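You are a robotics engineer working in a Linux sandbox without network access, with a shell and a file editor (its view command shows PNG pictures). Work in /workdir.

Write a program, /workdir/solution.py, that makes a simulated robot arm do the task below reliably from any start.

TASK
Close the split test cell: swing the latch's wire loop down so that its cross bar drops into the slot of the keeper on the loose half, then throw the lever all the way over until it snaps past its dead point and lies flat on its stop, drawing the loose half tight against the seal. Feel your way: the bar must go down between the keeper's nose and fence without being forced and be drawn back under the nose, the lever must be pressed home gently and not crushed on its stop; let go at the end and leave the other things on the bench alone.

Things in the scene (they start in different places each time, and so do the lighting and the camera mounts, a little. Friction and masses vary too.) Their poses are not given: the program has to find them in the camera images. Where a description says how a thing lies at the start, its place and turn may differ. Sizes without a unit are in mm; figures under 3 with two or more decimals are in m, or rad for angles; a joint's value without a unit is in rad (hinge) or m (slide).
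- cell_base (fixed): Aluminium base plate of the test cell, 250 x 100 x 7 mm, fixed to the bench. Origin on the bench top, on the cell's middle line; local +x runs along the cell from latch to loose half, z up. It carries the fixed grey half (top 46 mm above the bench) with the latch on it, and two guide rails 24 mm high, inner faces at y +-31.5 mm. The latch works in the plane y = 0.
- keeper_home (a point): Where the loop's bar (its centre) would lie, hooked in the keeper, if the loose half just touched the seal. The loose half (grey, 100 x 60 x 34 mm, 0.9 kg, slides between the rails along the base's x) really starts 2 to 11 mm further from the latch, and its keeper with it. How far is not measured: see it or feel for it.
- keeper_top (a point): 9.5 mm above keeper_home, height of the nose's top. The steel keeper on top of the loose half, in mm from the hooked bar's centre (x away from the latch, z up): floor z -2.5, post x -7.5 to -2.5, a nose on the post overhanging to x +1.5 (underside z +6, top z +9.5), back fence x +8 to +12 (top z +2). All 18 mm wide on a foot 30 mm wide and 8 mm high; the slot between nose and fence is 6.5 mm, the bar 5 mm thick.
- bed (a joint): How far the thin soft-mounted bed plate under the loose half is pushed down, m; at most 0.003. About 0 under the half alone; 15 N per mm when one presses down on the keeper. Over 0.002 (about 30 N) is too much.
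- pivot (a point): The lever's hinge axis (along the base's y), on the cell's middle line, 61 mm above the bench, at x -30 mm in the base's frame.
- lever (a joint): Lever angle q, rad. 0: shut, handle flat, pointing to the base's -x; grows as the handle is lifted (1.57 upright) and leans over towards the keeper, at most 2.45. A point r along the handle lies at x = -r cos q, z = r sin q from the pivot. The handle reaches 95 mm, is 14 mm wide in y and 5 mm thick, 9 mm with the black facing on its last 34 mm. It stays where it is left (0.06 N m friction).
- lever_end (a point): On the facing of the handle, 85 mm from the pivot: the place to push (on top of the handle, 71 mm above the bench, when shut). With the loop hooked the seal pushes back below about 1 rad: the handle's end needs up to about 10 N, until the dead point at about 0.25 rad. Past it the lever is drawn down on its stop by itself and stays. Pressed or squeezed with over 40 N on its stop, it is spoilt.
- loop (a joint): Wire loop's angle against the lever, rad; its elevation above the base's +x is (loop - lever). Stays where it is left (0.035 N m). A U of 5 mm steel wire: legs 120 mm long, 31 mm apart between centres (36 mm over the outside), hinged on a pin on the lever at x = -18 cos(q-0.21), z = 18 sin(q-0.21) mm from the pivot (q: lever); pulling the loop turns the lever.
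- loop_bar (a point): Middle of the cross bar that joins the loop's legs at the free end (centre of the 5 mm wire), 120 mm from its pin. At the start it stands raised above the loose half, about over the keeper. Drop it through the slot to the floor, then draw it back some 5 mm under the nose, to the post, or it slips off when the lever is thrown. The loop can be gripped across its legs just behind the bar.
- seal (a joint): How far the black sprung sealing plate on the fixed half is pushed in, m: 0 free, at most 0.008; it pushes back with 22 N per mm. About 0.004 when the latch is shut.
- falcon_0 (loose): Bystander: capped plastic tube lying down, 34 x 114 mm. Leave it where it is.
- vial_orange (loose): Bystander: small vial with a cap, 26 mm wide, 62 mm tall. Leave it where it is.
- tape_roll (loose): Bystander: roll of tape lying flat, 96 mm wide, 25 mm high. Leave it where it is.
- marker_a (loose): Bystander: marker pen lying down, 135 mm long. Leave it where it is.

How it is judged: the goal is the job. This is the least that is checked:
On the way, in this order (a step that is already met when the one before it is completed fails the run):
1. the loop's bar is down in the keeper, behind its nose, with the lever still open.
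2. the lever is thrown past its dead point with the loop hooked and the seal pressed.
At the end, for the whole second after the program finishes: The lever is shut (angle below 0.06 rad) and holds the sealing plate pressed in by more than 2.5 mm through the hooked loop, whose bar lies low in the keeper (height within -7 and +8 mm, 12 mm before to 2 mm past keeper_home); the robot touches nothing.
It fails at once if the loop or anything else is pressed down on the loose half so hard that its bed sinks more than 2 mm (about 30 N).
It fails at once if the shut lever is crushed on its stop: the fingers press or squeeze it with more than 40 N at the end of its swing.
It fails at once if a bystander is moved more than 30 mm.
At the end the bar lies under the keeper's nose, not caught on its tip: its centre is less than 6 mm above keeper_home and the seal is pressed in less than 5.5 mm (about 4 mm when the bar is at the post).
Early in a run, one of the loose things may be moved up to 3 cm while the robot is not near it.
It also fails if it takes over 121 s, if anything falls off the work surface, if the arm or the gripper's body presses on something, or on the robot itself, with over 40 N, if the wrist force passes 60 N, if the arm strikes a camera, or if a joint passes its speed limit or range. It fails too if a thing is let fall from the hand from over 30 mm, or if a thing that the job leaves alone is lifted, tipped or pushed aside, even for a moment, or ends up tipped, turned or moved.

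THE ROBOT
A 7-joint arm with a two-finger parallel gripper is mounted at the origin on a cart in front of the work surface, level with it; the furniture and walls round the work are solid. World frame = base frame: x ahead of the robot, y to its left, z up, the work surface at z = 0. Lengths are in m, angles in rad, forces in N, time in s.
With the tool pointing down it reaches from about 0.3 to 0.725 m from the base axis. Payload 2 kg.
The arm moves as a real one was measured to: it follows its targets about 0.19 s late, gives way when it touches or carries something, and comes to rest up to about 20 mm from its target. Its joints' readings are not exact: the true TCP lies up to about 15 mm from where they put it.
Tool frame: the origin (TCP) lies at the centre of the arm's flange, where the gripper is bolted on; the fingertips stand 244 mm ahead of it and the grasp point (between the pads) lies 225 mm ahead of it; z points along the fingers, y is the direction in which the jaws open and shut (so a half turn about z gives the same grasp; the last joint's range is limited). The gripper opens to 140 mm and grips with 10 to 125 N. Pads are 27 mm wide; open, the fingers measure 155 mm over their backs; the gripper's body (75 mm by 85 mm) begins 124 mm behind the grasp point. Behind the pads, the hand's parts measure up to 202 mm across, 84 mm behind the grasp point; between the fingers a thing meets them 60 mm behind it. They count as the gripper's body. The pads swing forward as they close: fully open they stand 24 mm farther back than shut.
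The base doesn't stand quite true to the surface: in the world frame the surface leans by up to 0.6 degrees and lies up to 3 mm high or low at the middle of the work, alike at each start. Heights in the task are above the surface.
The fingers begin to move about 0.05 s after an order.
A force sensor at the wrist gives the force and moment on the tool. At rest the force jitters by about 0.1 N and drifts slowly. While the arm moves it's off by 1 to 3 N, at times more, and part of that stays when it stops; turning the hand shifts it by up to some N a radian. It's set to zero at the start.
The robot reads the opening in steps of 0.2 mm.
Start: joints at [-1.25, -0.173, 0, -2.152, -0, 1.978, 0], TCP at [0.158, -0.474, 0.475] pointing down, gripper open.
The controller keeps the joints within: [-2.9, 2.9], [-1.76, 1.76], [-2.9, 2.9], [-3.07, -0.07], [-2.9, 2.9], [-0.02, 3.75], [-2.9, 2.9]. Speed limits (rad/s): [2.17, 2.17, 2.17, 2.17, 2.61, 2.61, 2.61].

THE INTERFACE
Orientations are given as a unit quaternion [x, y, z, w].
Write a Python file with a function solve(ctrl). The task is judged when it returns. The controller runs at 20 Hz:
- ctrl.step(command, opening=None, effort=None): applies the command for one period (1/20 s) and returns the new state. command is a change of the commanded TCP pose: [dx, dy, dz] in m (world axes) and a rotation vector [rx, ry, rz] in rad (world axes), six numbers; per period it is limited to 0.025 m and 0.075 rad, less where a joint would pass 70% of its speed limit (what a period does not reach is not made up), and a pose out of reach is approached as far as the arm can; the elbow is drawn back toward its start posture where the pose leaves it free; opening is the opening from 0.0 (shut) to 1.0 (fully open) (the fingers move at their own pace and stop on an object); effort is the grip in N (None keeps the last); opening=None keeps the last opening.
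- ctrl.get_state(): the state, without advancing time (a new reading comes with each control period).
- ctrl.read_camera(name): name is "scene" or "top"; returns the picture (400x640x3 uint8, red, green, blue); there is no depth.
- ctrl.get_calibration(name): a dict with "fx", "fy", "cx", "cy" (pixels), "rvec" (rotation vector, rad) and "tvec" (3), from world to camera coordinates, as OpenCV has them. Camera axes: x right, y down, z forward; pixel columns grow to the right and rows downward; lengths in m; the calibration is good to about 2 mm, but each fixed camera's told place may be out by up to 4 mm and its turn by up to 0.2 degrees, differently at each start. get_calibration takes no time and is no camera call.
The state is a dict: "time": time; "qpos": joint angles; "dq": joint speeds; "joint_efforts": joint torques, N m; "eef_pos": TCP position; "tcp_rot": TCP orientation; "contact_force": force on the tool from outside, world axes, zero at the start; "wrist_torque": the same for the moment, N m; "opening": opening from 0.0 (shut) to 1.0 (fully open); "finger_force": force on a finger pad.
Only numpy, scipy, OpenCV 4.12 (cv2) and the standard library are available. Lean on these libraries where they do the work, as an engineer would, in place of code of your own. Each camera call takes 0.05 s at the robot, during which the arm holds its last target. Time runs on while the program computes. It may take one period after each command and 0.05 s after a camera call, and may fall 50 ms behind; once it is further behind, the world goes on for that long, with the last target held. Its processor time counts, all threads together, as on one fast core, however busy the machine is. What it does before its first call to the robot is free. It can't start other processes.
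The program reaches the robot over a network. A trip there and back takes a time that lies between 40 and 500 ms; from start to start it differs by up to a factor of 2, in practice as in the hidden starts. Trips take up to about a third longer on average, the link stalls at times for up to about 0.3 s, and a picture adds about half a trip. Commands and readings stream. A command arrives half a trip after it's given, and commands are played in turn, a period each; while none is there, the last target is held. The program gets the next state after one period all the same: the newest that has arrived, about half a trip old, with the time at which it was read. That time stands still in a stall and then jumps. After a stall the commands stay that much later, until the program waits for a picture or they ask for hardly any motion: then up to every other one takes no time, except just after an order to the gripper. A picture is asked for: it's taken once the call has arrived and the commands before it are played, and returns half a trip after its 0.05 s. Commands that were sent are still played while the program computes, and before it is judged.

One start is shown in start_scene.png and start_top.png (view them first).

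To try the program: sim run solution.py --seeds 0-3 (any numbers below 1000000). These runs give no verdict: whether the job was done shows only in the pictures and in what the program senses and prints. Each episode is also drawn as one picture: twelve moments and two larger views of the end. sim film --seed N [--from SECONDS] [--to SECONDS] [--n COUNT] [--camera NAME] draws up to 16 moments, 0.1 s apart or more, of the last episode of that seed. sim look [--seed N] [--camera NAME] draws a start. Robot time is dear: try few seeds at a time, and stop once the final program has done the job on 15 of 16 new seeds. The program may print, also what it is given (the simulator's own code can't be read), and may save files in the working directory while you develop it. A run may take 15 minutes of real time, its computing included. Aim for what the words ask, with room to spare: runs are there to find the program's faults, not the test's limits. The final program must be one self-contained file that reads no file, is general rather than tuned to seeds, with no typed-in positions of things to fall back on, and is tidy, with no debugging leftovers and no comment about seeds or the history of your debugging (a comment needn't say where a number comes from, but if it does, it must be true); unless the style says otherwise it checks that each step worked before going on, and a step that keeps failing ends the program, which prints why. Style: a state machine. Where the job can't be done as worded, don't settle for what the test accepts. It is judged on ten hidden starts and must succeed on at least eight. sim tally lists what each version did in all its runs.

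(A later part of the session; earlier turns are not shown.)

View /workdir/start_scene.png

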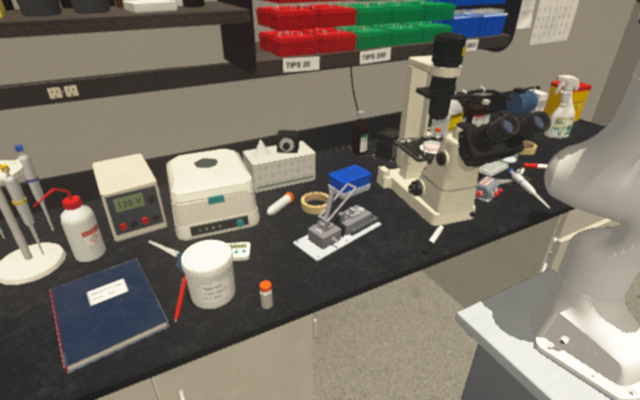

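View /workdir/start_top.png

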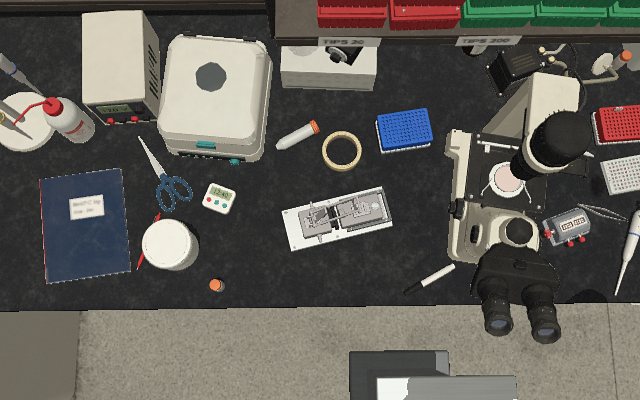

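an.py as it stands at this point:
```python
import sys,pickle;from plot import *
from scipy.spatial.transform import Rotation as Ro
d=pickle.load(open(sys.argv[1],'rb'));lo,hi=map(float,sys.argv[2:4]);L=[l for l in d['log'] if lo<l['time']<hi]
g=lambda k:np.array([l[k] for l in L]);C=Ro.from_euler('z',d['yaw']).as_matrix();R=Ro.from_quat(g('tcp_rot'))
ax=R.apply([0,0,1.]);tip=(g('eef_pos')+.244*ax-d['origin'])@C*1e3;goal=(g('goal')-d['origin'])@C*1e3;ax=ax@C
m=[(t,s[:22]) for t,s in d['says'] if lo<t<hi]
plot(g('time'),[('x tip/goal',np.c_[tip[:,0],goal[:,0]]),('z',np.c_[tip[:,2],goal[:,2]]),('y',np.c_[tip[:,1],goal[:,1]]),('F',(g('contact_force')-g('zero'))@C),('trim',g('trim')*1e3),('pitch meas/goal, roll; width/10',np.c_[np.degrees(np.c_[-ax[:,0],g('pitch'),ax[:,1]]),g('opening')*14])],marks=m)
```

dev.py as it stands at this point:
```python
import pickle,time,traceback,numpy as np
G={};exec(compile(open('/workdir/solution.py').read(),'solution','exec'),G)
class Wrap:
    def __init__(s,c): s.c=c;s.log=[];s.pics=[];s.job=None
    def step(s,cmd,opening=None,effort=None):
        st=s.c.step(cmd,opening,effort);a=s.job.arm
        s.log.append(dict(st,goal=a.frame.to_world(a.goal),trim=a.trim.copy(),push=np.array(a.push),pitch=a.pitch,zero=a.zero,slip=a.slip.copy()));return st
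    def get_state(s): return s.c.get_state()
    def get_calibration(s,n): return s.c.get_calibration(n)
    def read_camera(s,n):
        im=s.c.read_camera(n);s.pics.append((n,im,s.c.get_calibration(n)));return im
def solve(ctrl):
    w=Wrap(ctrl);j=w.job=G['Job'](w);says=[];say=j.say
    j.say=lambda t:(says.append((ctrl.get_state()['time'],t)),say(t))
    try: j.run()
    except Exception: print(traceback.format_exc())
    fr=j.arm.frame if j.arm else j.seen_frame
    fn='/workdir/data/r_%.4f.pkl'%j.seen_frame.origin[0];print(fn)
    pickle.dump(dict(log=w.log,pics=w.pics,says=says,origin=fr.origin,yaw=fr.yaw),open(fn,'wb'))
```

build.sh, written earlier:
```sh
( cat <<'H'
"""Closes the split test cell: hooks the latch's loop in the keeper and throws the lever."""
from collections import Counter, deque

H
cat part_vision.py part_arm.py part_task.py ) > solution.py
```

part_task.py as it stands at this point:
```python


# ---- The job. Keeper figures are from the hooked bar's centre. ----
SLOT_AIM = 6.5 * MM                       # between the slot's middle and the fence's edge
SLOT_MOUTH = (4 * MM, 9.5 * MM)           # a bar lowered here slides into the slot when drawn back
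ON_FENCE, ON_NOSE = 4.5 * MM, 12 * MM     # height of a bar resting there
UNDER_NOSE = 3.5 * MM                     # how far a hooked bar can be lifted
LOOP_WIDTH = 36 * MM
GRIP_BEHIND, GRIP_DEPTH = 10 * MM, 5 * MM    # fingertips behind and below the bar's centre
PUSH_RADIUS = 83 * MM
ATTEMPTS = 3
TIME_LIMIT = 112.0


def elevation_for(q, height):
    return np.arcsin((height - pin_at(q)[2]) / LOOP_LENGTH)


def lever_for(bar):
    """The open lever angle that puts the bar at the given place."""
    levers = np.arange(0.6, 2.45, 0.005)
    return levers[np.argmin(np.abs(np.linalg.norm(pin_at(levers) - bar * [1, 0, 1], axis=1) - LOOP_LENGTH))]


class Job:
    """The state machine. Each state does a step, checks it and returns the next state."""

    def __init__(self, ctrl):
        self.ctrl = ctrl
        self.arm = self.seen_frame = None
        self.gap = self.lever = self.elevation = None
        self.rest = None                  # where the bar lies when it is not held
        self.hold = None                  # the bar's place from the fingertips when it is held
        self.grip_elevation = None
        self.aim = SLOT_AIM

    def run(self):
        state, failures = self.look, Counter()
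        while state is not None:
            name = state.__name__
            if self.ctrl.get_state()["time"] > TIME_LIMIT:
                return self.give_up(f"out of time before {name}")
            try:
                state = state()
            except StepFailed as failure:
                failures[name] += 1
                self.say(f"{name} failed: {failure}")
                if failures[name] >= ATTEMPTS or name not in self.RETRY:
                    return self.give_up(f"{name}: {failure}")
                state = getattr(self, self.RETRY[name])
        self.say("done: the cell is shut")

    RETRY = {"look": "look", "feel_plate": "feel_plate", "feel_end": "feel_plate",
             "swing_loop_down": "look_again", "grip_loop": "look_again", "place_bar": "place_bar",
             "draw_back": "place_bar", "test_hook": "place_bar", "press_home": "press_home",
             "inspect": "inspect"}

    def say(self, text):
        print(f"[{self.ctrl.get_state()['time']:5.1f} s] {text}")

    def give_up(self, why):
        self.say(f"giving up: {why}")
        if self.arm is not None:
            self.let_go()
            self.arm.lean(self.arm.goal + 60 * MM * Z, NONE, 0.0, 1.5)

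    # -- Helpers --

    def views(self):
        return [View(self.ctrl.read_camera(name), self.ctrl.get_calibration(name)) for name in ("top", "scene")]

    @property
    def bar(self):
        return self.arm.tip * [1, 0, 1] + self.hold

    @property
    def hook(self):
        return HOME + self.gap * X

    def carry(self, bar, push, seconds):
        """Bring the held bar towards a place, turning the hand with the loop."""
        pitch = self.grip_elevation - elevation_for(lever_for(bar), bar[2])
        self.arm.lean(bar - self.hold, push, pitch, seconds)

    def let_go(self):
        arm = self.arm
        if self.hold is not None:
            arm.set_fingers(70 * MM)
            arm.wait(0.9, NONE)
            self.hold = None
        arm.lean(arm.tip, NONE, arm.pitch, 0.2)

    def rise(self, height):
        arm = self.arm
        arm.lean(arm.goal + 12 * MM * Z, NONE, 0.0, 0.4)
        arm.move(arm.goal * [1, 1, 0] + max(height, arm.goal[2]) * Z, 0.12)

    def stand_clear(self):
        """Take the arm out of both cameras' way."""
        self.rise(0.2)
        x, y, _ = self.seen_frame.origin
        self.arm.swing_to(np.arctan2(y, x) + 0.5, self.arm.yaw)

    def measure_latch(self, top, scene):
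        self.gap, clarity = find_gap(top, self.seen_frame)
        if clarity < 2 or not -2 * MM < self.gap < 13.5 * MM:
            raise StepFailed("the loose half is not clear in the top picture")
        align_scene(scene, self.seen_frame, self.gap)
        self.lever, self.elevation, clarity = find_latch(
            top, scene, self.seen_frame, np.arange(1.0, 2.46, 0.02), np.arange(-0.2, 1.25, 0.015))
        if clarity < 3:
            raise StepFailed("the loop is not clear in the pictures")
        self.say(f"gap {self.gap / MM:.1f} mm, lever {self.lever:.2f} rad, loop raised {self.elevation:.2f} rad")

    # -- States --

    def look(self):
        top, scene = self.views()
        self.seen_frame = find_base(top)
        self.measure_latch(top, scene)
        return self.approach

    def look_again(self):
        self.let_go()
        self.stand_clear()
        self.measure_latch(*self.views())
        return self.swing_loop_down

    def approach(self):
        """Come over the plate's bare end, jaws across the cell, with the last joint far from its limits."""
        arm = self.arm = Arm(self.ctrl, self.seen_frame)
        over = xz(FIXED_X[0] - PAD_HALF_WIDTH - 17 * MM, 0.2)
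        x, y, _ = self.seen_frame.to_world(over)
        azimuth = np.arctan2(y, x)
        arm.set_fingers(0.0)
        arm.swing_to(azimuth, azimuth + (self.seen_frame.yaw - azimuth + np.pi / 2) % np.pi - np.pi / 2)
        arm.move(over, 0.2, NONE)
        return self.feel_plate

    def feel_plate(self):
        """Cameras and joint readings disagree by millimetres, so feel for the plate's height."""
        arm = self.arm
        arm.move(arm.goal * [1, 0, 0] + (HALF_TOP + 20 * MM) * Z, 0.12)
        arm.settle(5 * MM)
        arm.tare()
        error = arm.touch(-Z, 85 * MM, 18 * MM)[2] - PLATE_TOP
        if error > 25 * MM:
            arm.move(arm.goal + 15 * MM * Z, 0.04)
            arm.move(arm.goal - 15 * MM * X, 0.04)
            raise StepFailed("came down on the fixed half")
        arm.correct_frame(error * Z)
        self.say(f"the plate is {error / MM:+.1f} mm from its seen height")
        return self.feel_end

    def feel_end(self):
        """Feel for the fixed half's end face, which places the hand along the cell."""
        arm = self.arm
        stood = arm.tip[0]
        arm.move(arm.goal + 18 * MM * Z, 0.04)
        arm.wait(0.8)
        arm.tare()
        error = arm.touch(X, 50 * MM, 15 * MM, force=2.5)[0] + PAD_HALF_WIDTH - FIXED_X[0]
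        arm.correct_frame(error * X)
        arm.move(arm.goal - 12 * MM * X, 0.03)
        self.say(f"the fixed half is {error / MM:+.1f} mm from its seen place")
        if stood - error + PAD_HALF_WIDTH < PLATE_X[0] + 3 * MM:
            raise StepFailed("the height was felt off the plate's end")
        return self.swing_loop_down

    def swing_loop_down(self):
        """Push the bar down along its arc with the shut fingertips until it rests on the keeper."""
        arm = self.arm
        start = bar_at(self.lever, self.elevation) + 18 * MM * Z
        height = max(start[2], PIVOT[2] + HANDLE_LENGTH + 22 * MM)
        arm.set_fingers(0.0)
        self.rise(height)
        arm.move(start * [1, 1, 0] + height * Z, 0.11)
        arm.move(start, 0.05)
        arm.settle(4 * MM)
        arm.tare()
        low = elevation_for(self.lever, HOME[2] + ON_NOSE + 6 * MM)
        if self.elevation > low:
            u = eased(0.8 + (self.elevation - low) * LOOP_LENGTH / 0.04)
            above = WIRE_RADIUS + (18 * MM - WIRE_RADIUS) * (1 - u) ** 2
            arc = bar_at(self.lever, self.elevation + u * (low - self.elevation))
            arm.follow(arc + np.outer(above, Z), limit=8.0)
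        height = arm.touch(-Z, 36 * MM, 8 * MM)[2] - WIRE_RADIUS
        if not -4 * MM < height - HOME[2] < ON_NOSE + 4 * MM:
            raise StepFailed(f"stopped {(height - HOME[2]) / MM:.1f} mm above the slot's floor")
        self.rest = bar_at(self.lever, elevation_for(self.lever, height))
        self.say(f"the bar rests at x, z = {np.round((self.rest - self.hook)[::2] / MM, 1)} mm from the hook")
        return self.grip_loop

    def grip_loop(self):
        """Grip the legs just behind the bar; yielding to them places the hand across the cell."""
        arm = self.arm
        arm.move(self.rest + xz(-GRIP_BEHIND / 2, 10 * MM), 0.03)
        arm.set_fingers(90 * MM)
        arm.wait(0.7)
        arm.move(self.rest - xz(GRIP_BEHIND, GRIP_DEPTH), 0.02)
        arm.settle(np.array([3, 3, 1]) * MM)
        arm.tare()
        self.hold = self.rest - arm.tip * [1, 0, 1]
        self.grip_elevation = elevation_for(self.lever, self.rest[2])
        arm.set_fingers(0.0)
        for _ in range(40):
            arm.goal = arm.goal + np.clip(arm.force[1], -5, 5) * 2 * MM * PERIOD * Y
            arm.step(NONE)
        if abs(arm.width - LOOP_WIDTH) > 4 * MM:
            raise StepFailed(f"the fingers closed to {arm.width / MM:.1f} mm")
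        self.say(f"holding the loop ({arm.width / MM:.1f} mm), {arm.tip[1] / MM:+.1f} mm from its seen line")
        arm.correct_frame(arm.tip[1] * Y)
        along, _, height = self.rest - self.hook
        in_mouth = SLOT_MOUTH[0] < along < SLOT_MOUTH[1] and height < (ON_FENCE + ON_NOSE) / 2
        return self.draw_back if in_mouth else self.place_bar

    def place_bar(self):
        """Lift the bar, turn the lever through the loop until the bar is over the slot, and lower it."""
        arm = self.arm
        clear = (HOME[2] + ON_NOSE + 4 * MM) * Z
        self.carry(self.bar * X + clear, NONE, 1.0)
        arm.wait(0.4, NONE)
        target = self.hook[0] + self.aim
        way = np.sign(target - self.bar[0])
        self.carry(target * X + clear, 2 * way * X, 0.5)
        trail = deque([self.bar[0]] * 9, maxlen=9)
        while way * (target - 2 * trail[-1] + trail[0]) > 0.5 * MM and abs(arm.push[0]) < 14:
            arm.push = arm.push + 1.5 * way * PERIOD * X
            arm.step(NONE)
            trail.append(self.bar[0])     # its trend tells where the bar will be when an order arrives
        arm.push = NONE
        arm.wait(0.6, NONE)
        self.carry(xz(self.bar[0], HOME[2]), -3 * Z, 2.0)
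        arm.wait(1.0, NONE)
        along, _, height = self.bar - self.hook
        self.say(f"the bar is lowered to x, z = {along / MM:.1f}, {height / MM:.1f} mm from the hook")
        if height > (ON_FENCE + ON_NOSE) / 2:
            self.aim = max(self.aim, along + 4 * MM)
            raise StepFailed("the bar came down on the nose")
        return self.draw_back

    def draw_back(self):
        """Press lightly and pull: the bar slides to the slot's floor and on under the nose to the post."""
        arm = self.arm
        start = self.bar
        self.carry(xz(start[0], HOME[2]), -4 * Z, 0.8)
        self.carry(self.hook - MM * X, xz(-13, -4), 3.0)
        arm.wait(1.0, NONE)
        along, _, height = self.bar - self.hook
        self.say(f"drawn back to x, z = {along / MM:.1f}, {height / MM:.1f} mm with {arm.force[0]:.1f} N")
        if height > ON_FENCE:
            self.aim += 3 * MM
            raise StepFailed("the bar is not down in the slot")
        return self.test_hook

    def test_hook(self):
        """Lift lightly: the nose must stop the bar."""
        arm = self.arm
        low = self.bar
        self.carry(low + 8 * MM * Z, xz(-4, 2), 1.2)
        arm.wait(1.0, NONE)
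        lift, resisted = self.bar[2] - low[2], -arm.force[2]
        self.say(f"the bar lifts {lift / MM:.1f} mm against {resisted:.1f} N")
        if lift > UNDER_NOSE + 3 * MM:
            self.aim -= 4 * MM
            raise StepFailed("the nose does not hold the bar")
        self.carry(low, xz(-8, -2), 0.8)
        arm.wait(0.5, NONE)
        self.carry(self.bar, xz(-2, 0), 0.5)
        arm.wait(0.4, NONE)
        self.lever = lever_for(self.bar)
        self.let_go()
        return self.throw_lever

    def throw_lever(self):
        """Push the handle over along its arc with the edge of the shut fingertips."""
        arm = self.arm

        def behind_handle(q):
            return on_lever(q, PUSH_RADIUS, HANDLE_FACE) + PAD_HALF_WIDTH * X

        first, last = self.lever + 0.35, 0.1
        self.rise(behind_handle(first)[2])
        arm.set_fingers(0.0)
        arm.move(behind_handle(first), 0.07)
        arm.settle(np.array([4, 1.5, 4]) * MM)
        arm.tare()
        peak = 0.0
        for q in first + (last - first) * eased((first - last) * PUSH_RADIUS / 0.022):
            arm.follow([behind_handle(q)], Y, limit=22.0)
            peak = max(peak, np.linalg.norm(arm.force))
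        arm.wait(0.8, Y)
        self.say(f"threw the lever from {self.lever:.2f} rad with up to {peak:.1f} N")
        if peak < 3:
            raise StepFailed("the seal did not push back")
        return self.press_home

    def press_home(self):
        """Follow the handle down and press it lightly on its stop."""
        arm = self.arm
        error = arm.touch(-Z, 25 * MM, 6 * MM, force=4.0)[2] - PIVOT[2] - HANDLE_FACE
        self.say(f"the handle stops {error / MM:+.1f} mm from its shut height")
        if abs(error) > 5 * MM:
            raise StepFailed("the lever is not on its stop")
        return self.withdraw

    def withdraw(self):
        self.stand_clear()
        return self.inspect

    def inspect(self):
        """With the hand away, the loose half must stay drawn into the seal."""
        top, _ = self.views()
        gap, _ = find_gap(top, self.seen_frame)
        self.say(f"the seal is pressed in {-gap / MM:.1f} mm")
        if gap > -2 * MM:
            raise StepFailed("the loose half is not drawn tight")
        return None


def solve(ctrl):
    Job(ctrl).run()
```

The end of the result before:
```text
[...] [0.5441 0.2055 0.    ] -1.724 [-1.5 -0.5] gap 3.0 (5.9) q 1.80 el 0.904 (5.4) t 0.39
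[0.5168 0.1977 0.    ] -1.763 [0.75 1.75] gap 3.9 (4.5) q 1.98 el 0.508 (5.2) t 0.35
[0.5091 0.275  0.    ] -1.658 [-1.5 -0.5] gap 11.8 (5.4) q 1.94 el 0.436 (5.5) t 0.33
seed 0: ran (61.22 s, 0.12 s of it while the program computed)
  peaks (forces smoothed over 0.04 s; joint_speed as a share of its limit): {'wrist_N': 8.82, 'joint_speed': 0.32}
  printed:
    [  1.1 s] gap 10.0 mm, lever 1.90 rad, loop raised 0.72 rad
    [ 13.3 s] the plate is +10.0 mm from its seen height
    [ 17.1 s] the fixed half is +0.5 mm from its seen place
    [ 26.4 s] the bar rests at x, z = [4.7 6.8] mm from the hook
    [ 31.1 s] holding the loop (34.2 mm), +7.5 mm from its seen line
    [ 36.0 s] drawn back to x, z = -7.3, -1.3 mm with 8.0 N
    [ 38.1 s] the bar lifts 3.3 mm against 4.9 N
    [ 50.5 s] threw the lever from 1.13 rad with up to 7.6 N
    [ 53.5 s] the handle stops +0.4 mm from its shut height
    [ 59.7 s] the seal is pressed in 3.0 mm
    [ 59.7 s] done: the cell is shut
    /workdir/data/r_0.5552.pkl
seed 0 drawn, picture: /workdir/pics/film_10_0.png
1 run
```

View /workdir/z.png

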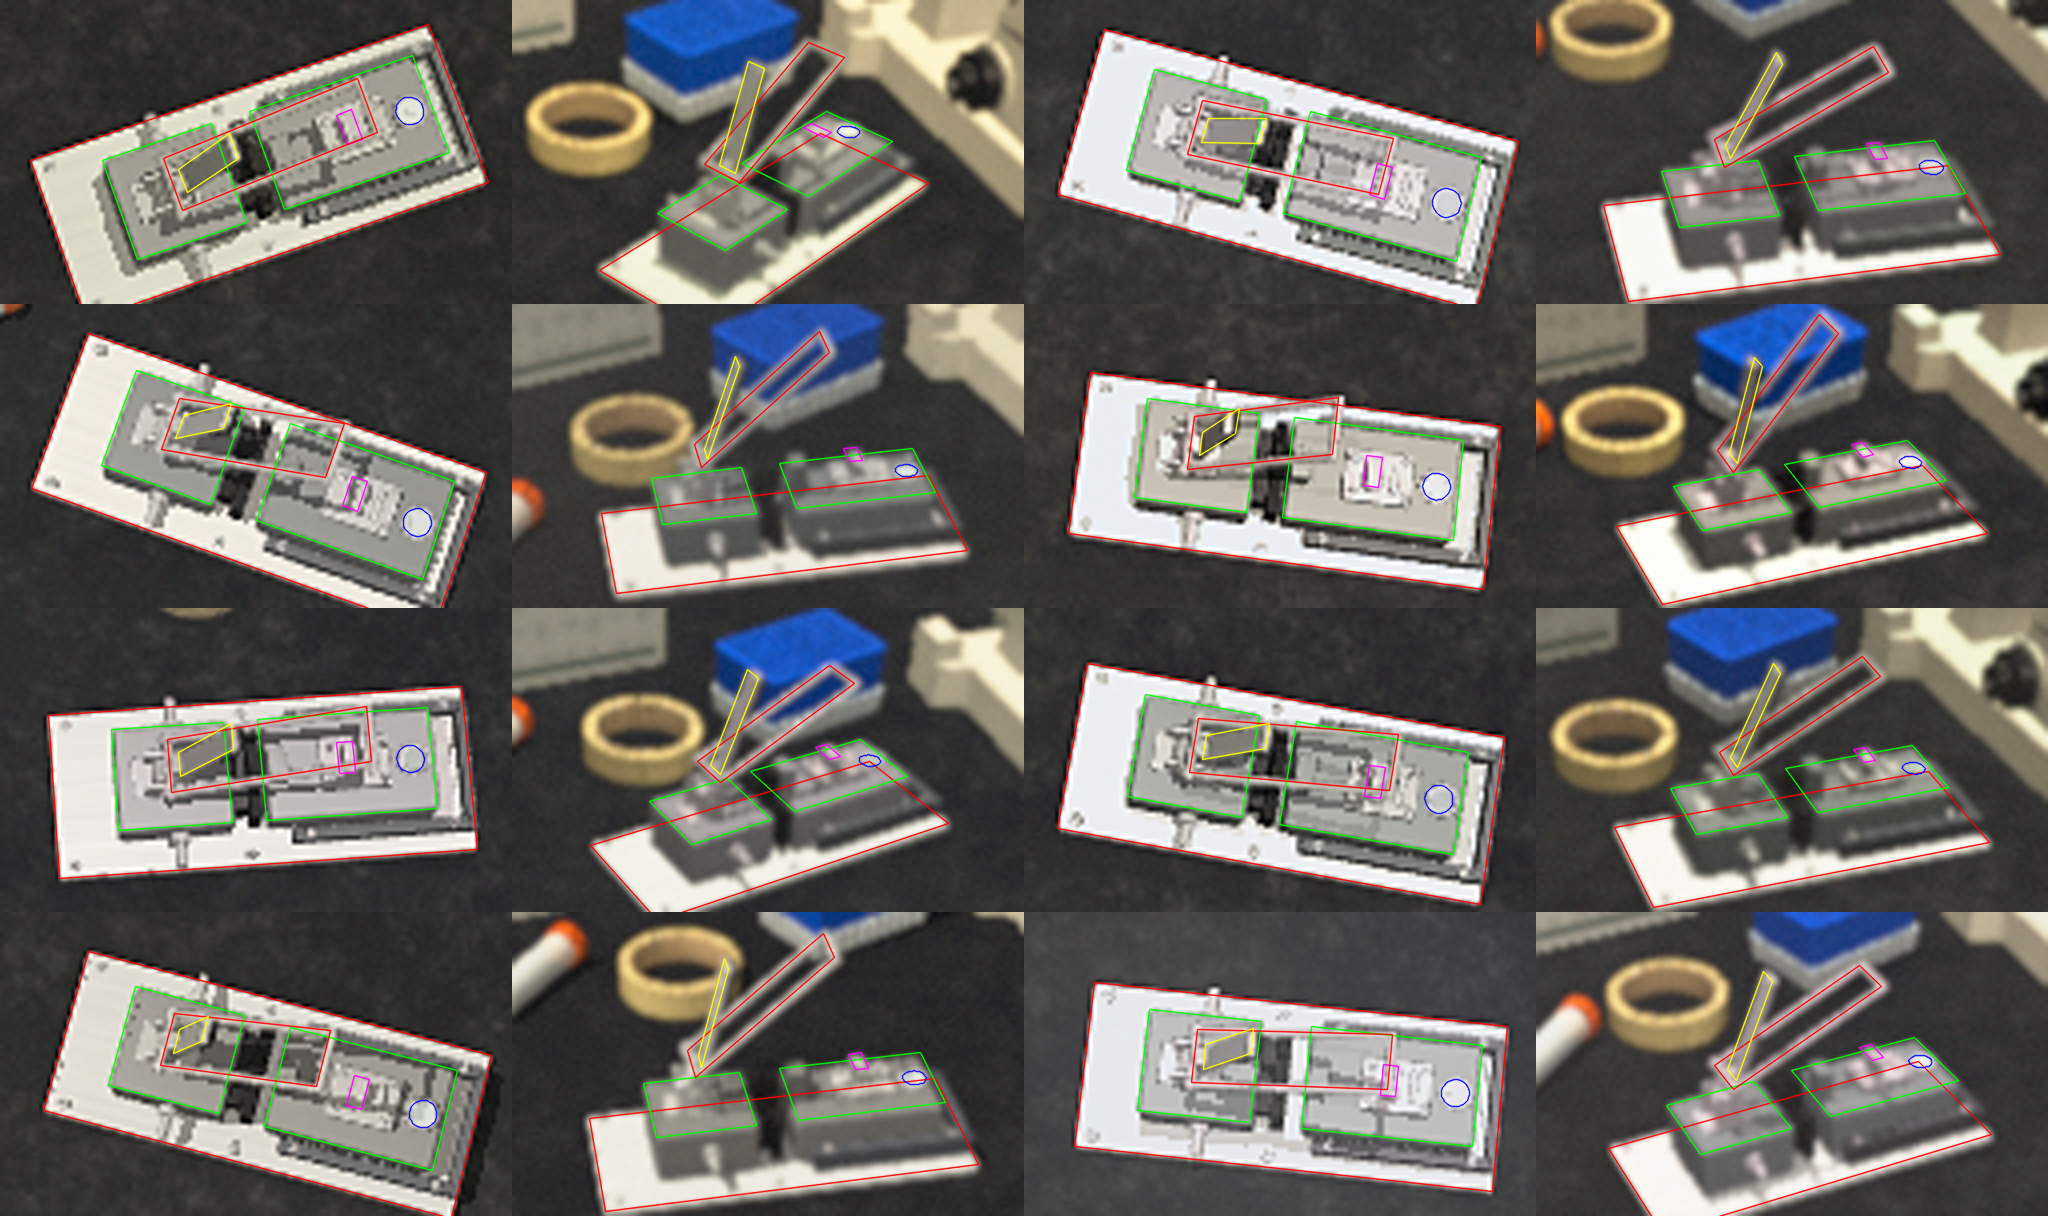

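```bash
cd /workdir; python3 an.py data/r_0.5552.pkl 24.5 41; cp z.png z2.png;  python3 an.py data/r_0.5552.pkl 41 55; cp z.png z3.png; python3 an.py data/r_0.5552.pkl 9 27
```

View /workdir/z2.png

View /workdir/z3.png

View /workdir/pics/film_10_0.png

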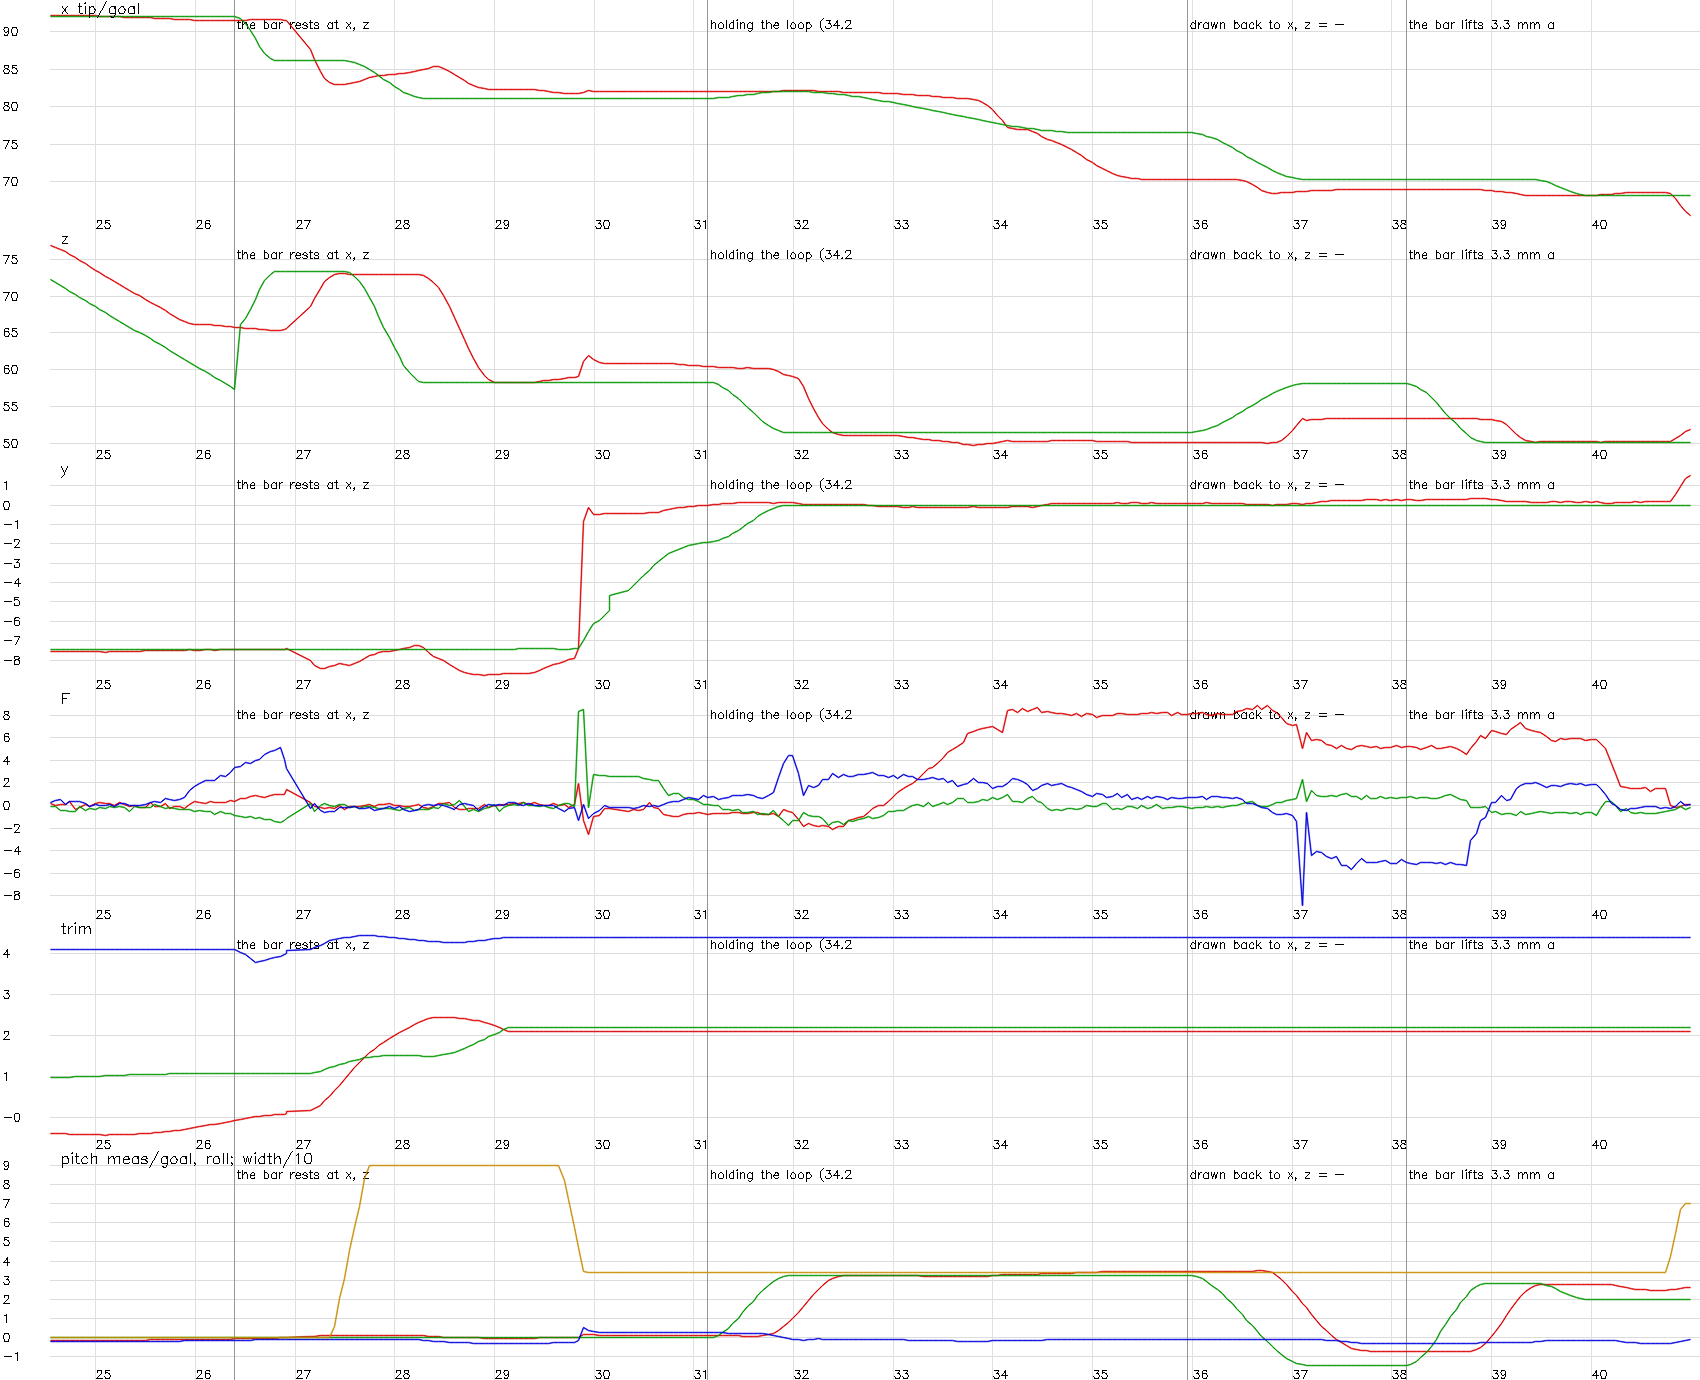

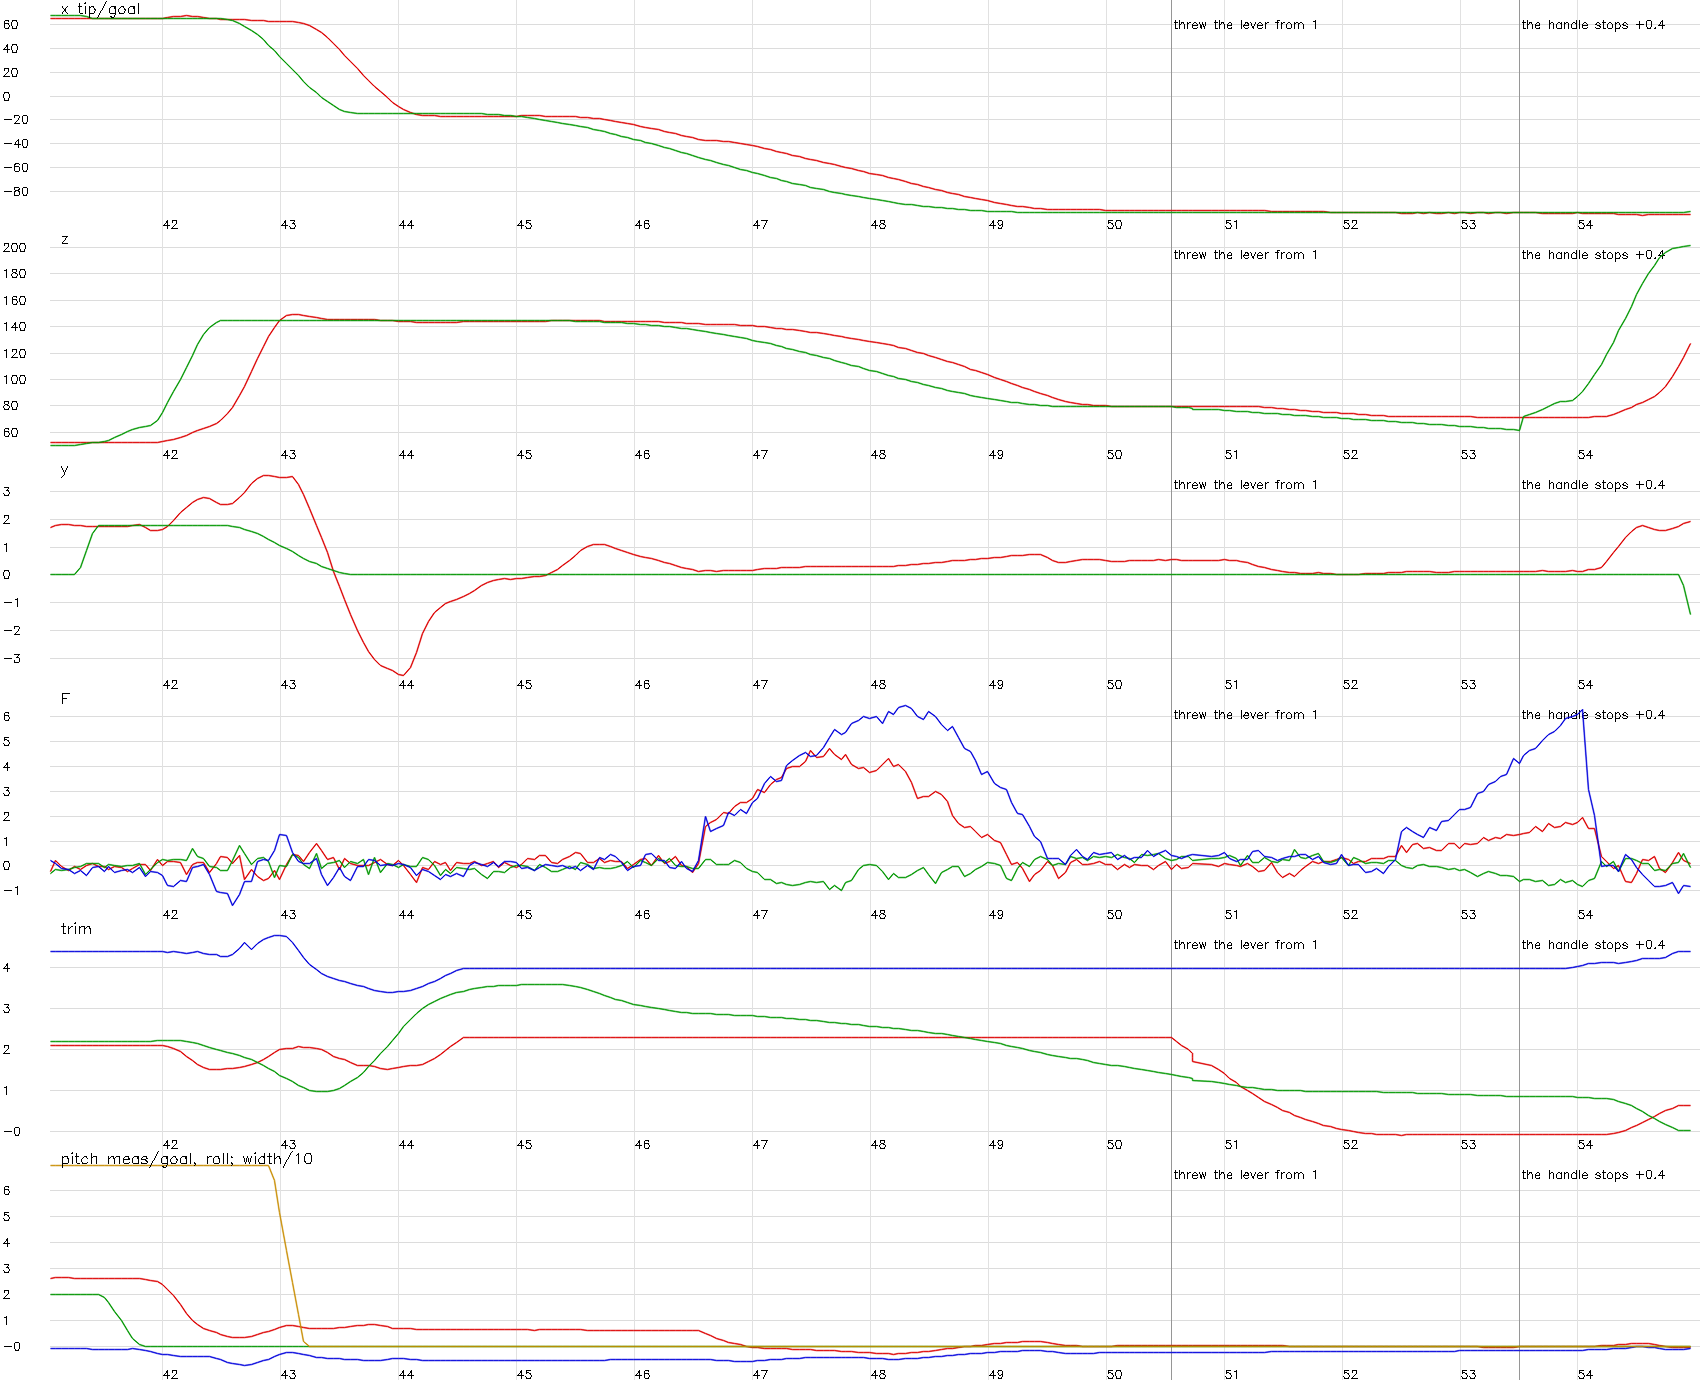

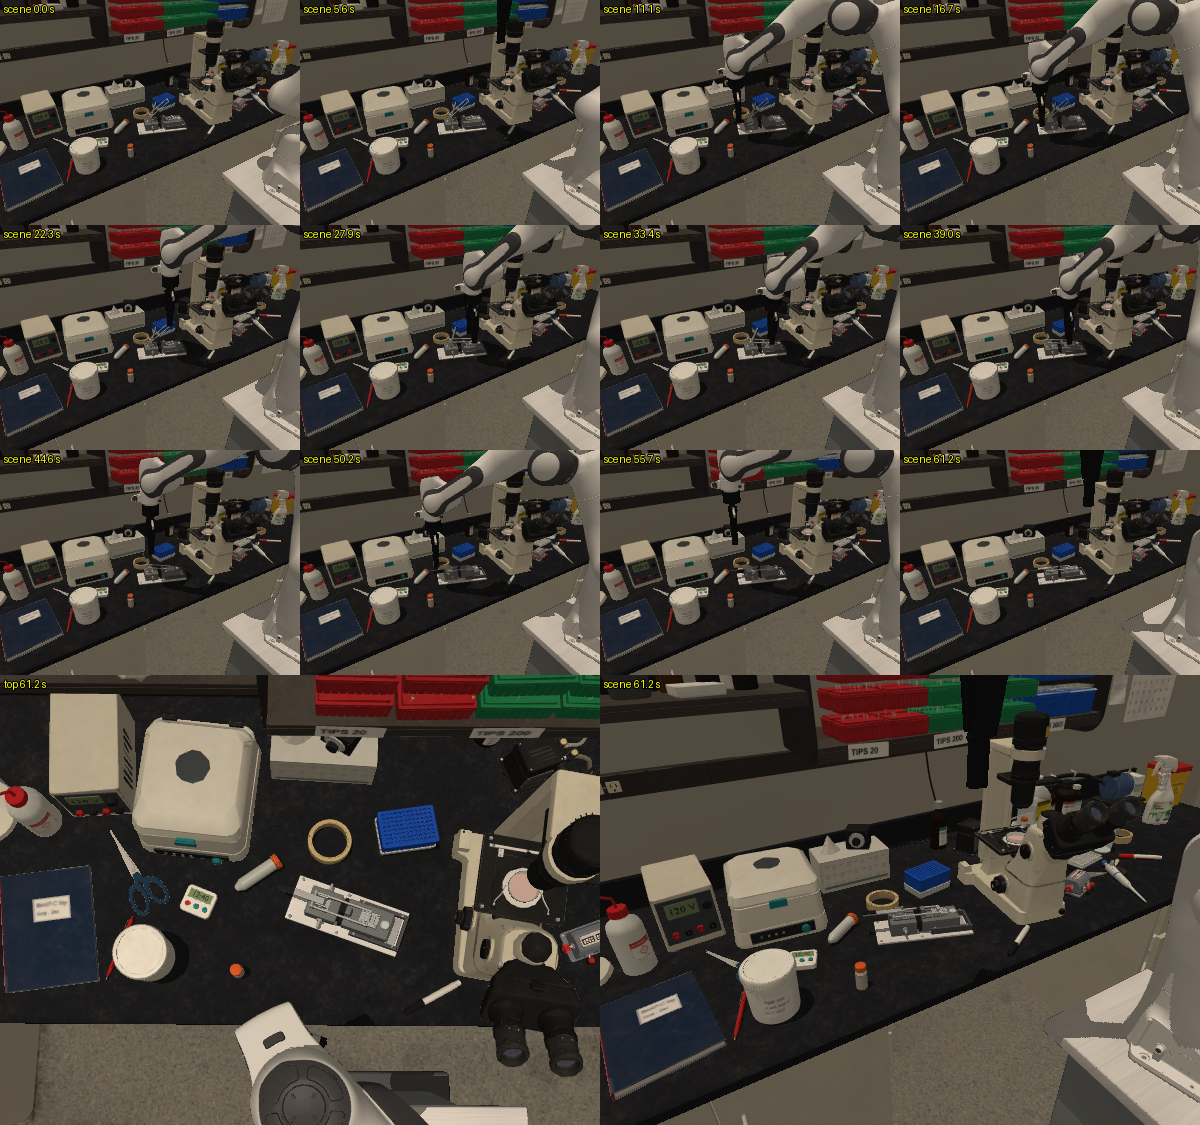

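```bash
cd /workdir; python3 - <<'E'
s=open('part_task.py').read()
s=s.replace('''        arm.set_fingers(0.0)
        for _ in range(40):
            arm.goal = arm.goal + np.clip(arm.force[1], -5, 5) * 2 * MM * PERIOD * Y
''','''        for width in np.maximum(np.linspace(90, -10, 50), 20) * MM:
            arm.set_fingers(width)
            arm.goal = arm.goal + np.clip(arm.force[1], -5, 5) * 2 * MM * PERIOD * Y
''')
s=s.replace("SLOT_MOUTH[1] and height < (ON_FENCE + ON_NOSE) / 2","SLOT_MOUTH[1] and height < ON_NOSE - WIRE_RADIUS")
s=s.replace("until it rests on the keeper.","until they, or the bar, meet the keeper.")
open('part_task.py','w').write(s)
E
sh build.sh; sim run dev.py --seeds 1-5
```

```text
seed 1: ran (59.9 s, 0.09 s of it while the program computed)
  peaks (forces smoothed over 0.04 s; joint_speed as a share of its limit): {'wrist_N': 12.71, 'joint_speed': 0.3}
  printed:
    [  0.9 s] gap 5.0 mm, lever 1.90 rad, loop raised 0.45 rad
    [ 12.4 s] the plate is +7.5 mm from its seen height
    [ 16.7 s] the fixed half is +10.0 mm from its seen place
    [ 25.8 s] the bar rests at x, z = [9.4 4.5] mm from the hook
    [ 30.9 s] holding the loop (34.4 mm), +7.6 mm from its seen line
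    [ 35.7 s] drawn back to x, z = -2.7, 0.3 mm with 11.0 N
    [ 37.9 s] the bar lifts 4.1 mm against 5.1 N
    [ 50.2 s] threw the lever from 1.21 rad with up to 7.9 N
    [ 52.9 s] the handle stops +0.3 mm from its shut height
    [ 58.5 s] the seal is pressed in 4.0 mm
    [ 58.5 s] done: the cell is shut
    /workdir/data/r_0.5072.pkl
seed 2: ran (73.55 s, 0.09 s of it while the program computed)
  peaks (forces smoothed over 0.04 s; joint_speed as a share of its limit): {'wrist_N': 11.28, 'joint_speed': 0.31}
  printed:
    [  1.4 s] gap 9.7 mm, lever 1.82 rad, loop raised 0.72 rad
    [ 14.1 s] the plate is +9.6 mm from its seen height
    [ 18.2 s] the fixed half is +0.5 mm from its seen place
    [ 27.9 s] the bar rests at x, z = [3.4 5.5] mm from the hook
    [ 33.1 s] holding the loop (34.2 mm), +6.3 mm from its seen line
    [ 41.9 s] the bar is lowered to x, z = 6.5, 4.8 mm from the hook
    [ 46.6 s] drawn back to x, z = -4.2, 1.7 mm with 8.8 N
    [ 48.9 s] the bar lifts 3.8 mm against 4.9 N
    [ 62.2 s] threw the lever from 1.18 rad with up to 7.2 N
    [ 65.4 s] the handle stops +0.3 mm from its shut height
    [ 72.0 s] the seal is pressed in 4.5 mm
    [ 72.0 s] done: the cell is shut
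    /workdir/data/r_0.4897.pkl
seed 3: ran (72.48 s, 0.09 s of it while the program computed)
  peaks (forces smoothed over 0.04 s; joint_speed as a share of its limit): {'wrist_N': 14.4, 'joint_speed': 0.3}
  printed:
    [  1.4 s] gap 1.8 mm, lever 1.94 rad, loop raised 0.45 rad
    [ 13.9 s] the plate is +9.4 mm from its seen height
    [ 17.8 s] the fixed half is -0.3 mm from its seen place
    [ 27.5 s] the bar rests at x, z = [13.2  3.5] mm from the hook
    [ 32.7 s] holding the loop (34.4 mm), +8.3 mm from its seen line
    [ 41.8 s] the bar is lowered to x, z = 6.5, 0.1 mm from the hook
    [ 46.6 s] drawn back to x, z = -0.8, 0.2 mm with 13.7 N
    [ 48.8 s] the bar lifts 3.8 mm against 4.5 N
    [ 61.5 s] threw the lever from 1.15 rad with up to 7.2 N
    [ 64.4 s] the handle stops +0.4 mm from its shut height
    [ 70.9 s] the seal is pressed in 4.4 mm
    [ 70.9 s] done: the cell is shut
    /workdir/data/r_0.5618.pkl
seed 4: ran (63.25 s, 0.09 s of it while the program computed)
  peaks (forces smoothed over 0.04 s; joint_speed as a share of its limit): {'wrist_N': 11.47, 'joint_speed': 0.28}
  printed:
    [  1.4 s] gap 7.6 mm, lever 2.00 rad, loop raised 0.52 rad
    [ 14.0 s] the plate is +8.4 mm from its seen height
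    [ 17.7 s] the fixed half is -3.0 mm from its seen place
    [ 28.2 s] the bar rests at x, z = [8.2 2.1] mm from the hook
    [ 33.4 s] holding the loop (34.2 mm), +13.9 mm from its seen line
    [ 38.2 s] drawn back to x, z = -5.6, 1.8 mm with 9.6 N
    [ 40.4 s] the bar lifts 3.9 mm against 4.7 N
    [ 52.5 s] threw the lever from 1.05 rad with up to 7.6 N
    [ 55.4 s] the handle stops +0.5 mm from its shut height
    [ 61.7 s] the seal is pressed in 4.9 mm
    [ 61.7 s] done: the cell is shut
    /workdir/data/r_0.4494.pkl
seed 5: ran (65.62 s, 0.17 s of it while the program computed)
  peaks (forces smoothed over 0.04 s; joint_speed as a share of its limit): {'wrist_N': 14.35, 'joint_speed': 0.31}
  printed:
    [  1.5 s] gap 3.0 mm, lever 1.80 rad, loop raised 0.90 rad
    [ 14.1 s] the plate is +9.2 mm from its seen height
    [ 18.2 s] the fixed half is +0.8 mm from its seen place
    [ 28.4 s] the bar rests at x, z = [9.3 2.9] mm from the hook
    [ 34.2 s] holding the loop (34.4 mm), +10.8 mm from its seen line
    [ 39.0 s] drawn back to x, z = -1.2, -0.0 mm with 13.9 N
    [ 41.2 s] the bar lifts 3.9 mm against 3.8 N
    [ 54.5 s] threw the lever from 1.20 rad with up to 7.6 N
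    [ 57.5 s] the handle stops +0.5 mm from its shut height
    [ 64.1 s] the seal is pressed in 3.2 mm
    [ 64.1 s] done: the cell is shut
    /workdir/data/r_0.5441.pkl
seed 1 drawn, picture: /workdir/pics/film_15_1.png
seed 2 drawn, picture: /workdir/pics/film_15_2.png
seed 3 drawn, picture: /workdir/pics/film_15_3.png
seed 4 drawn, picture: /workdir/pics/film_15_4.png
seed 5 drawn, picture: /workdir/pics/film_15_5.png
5 run
```

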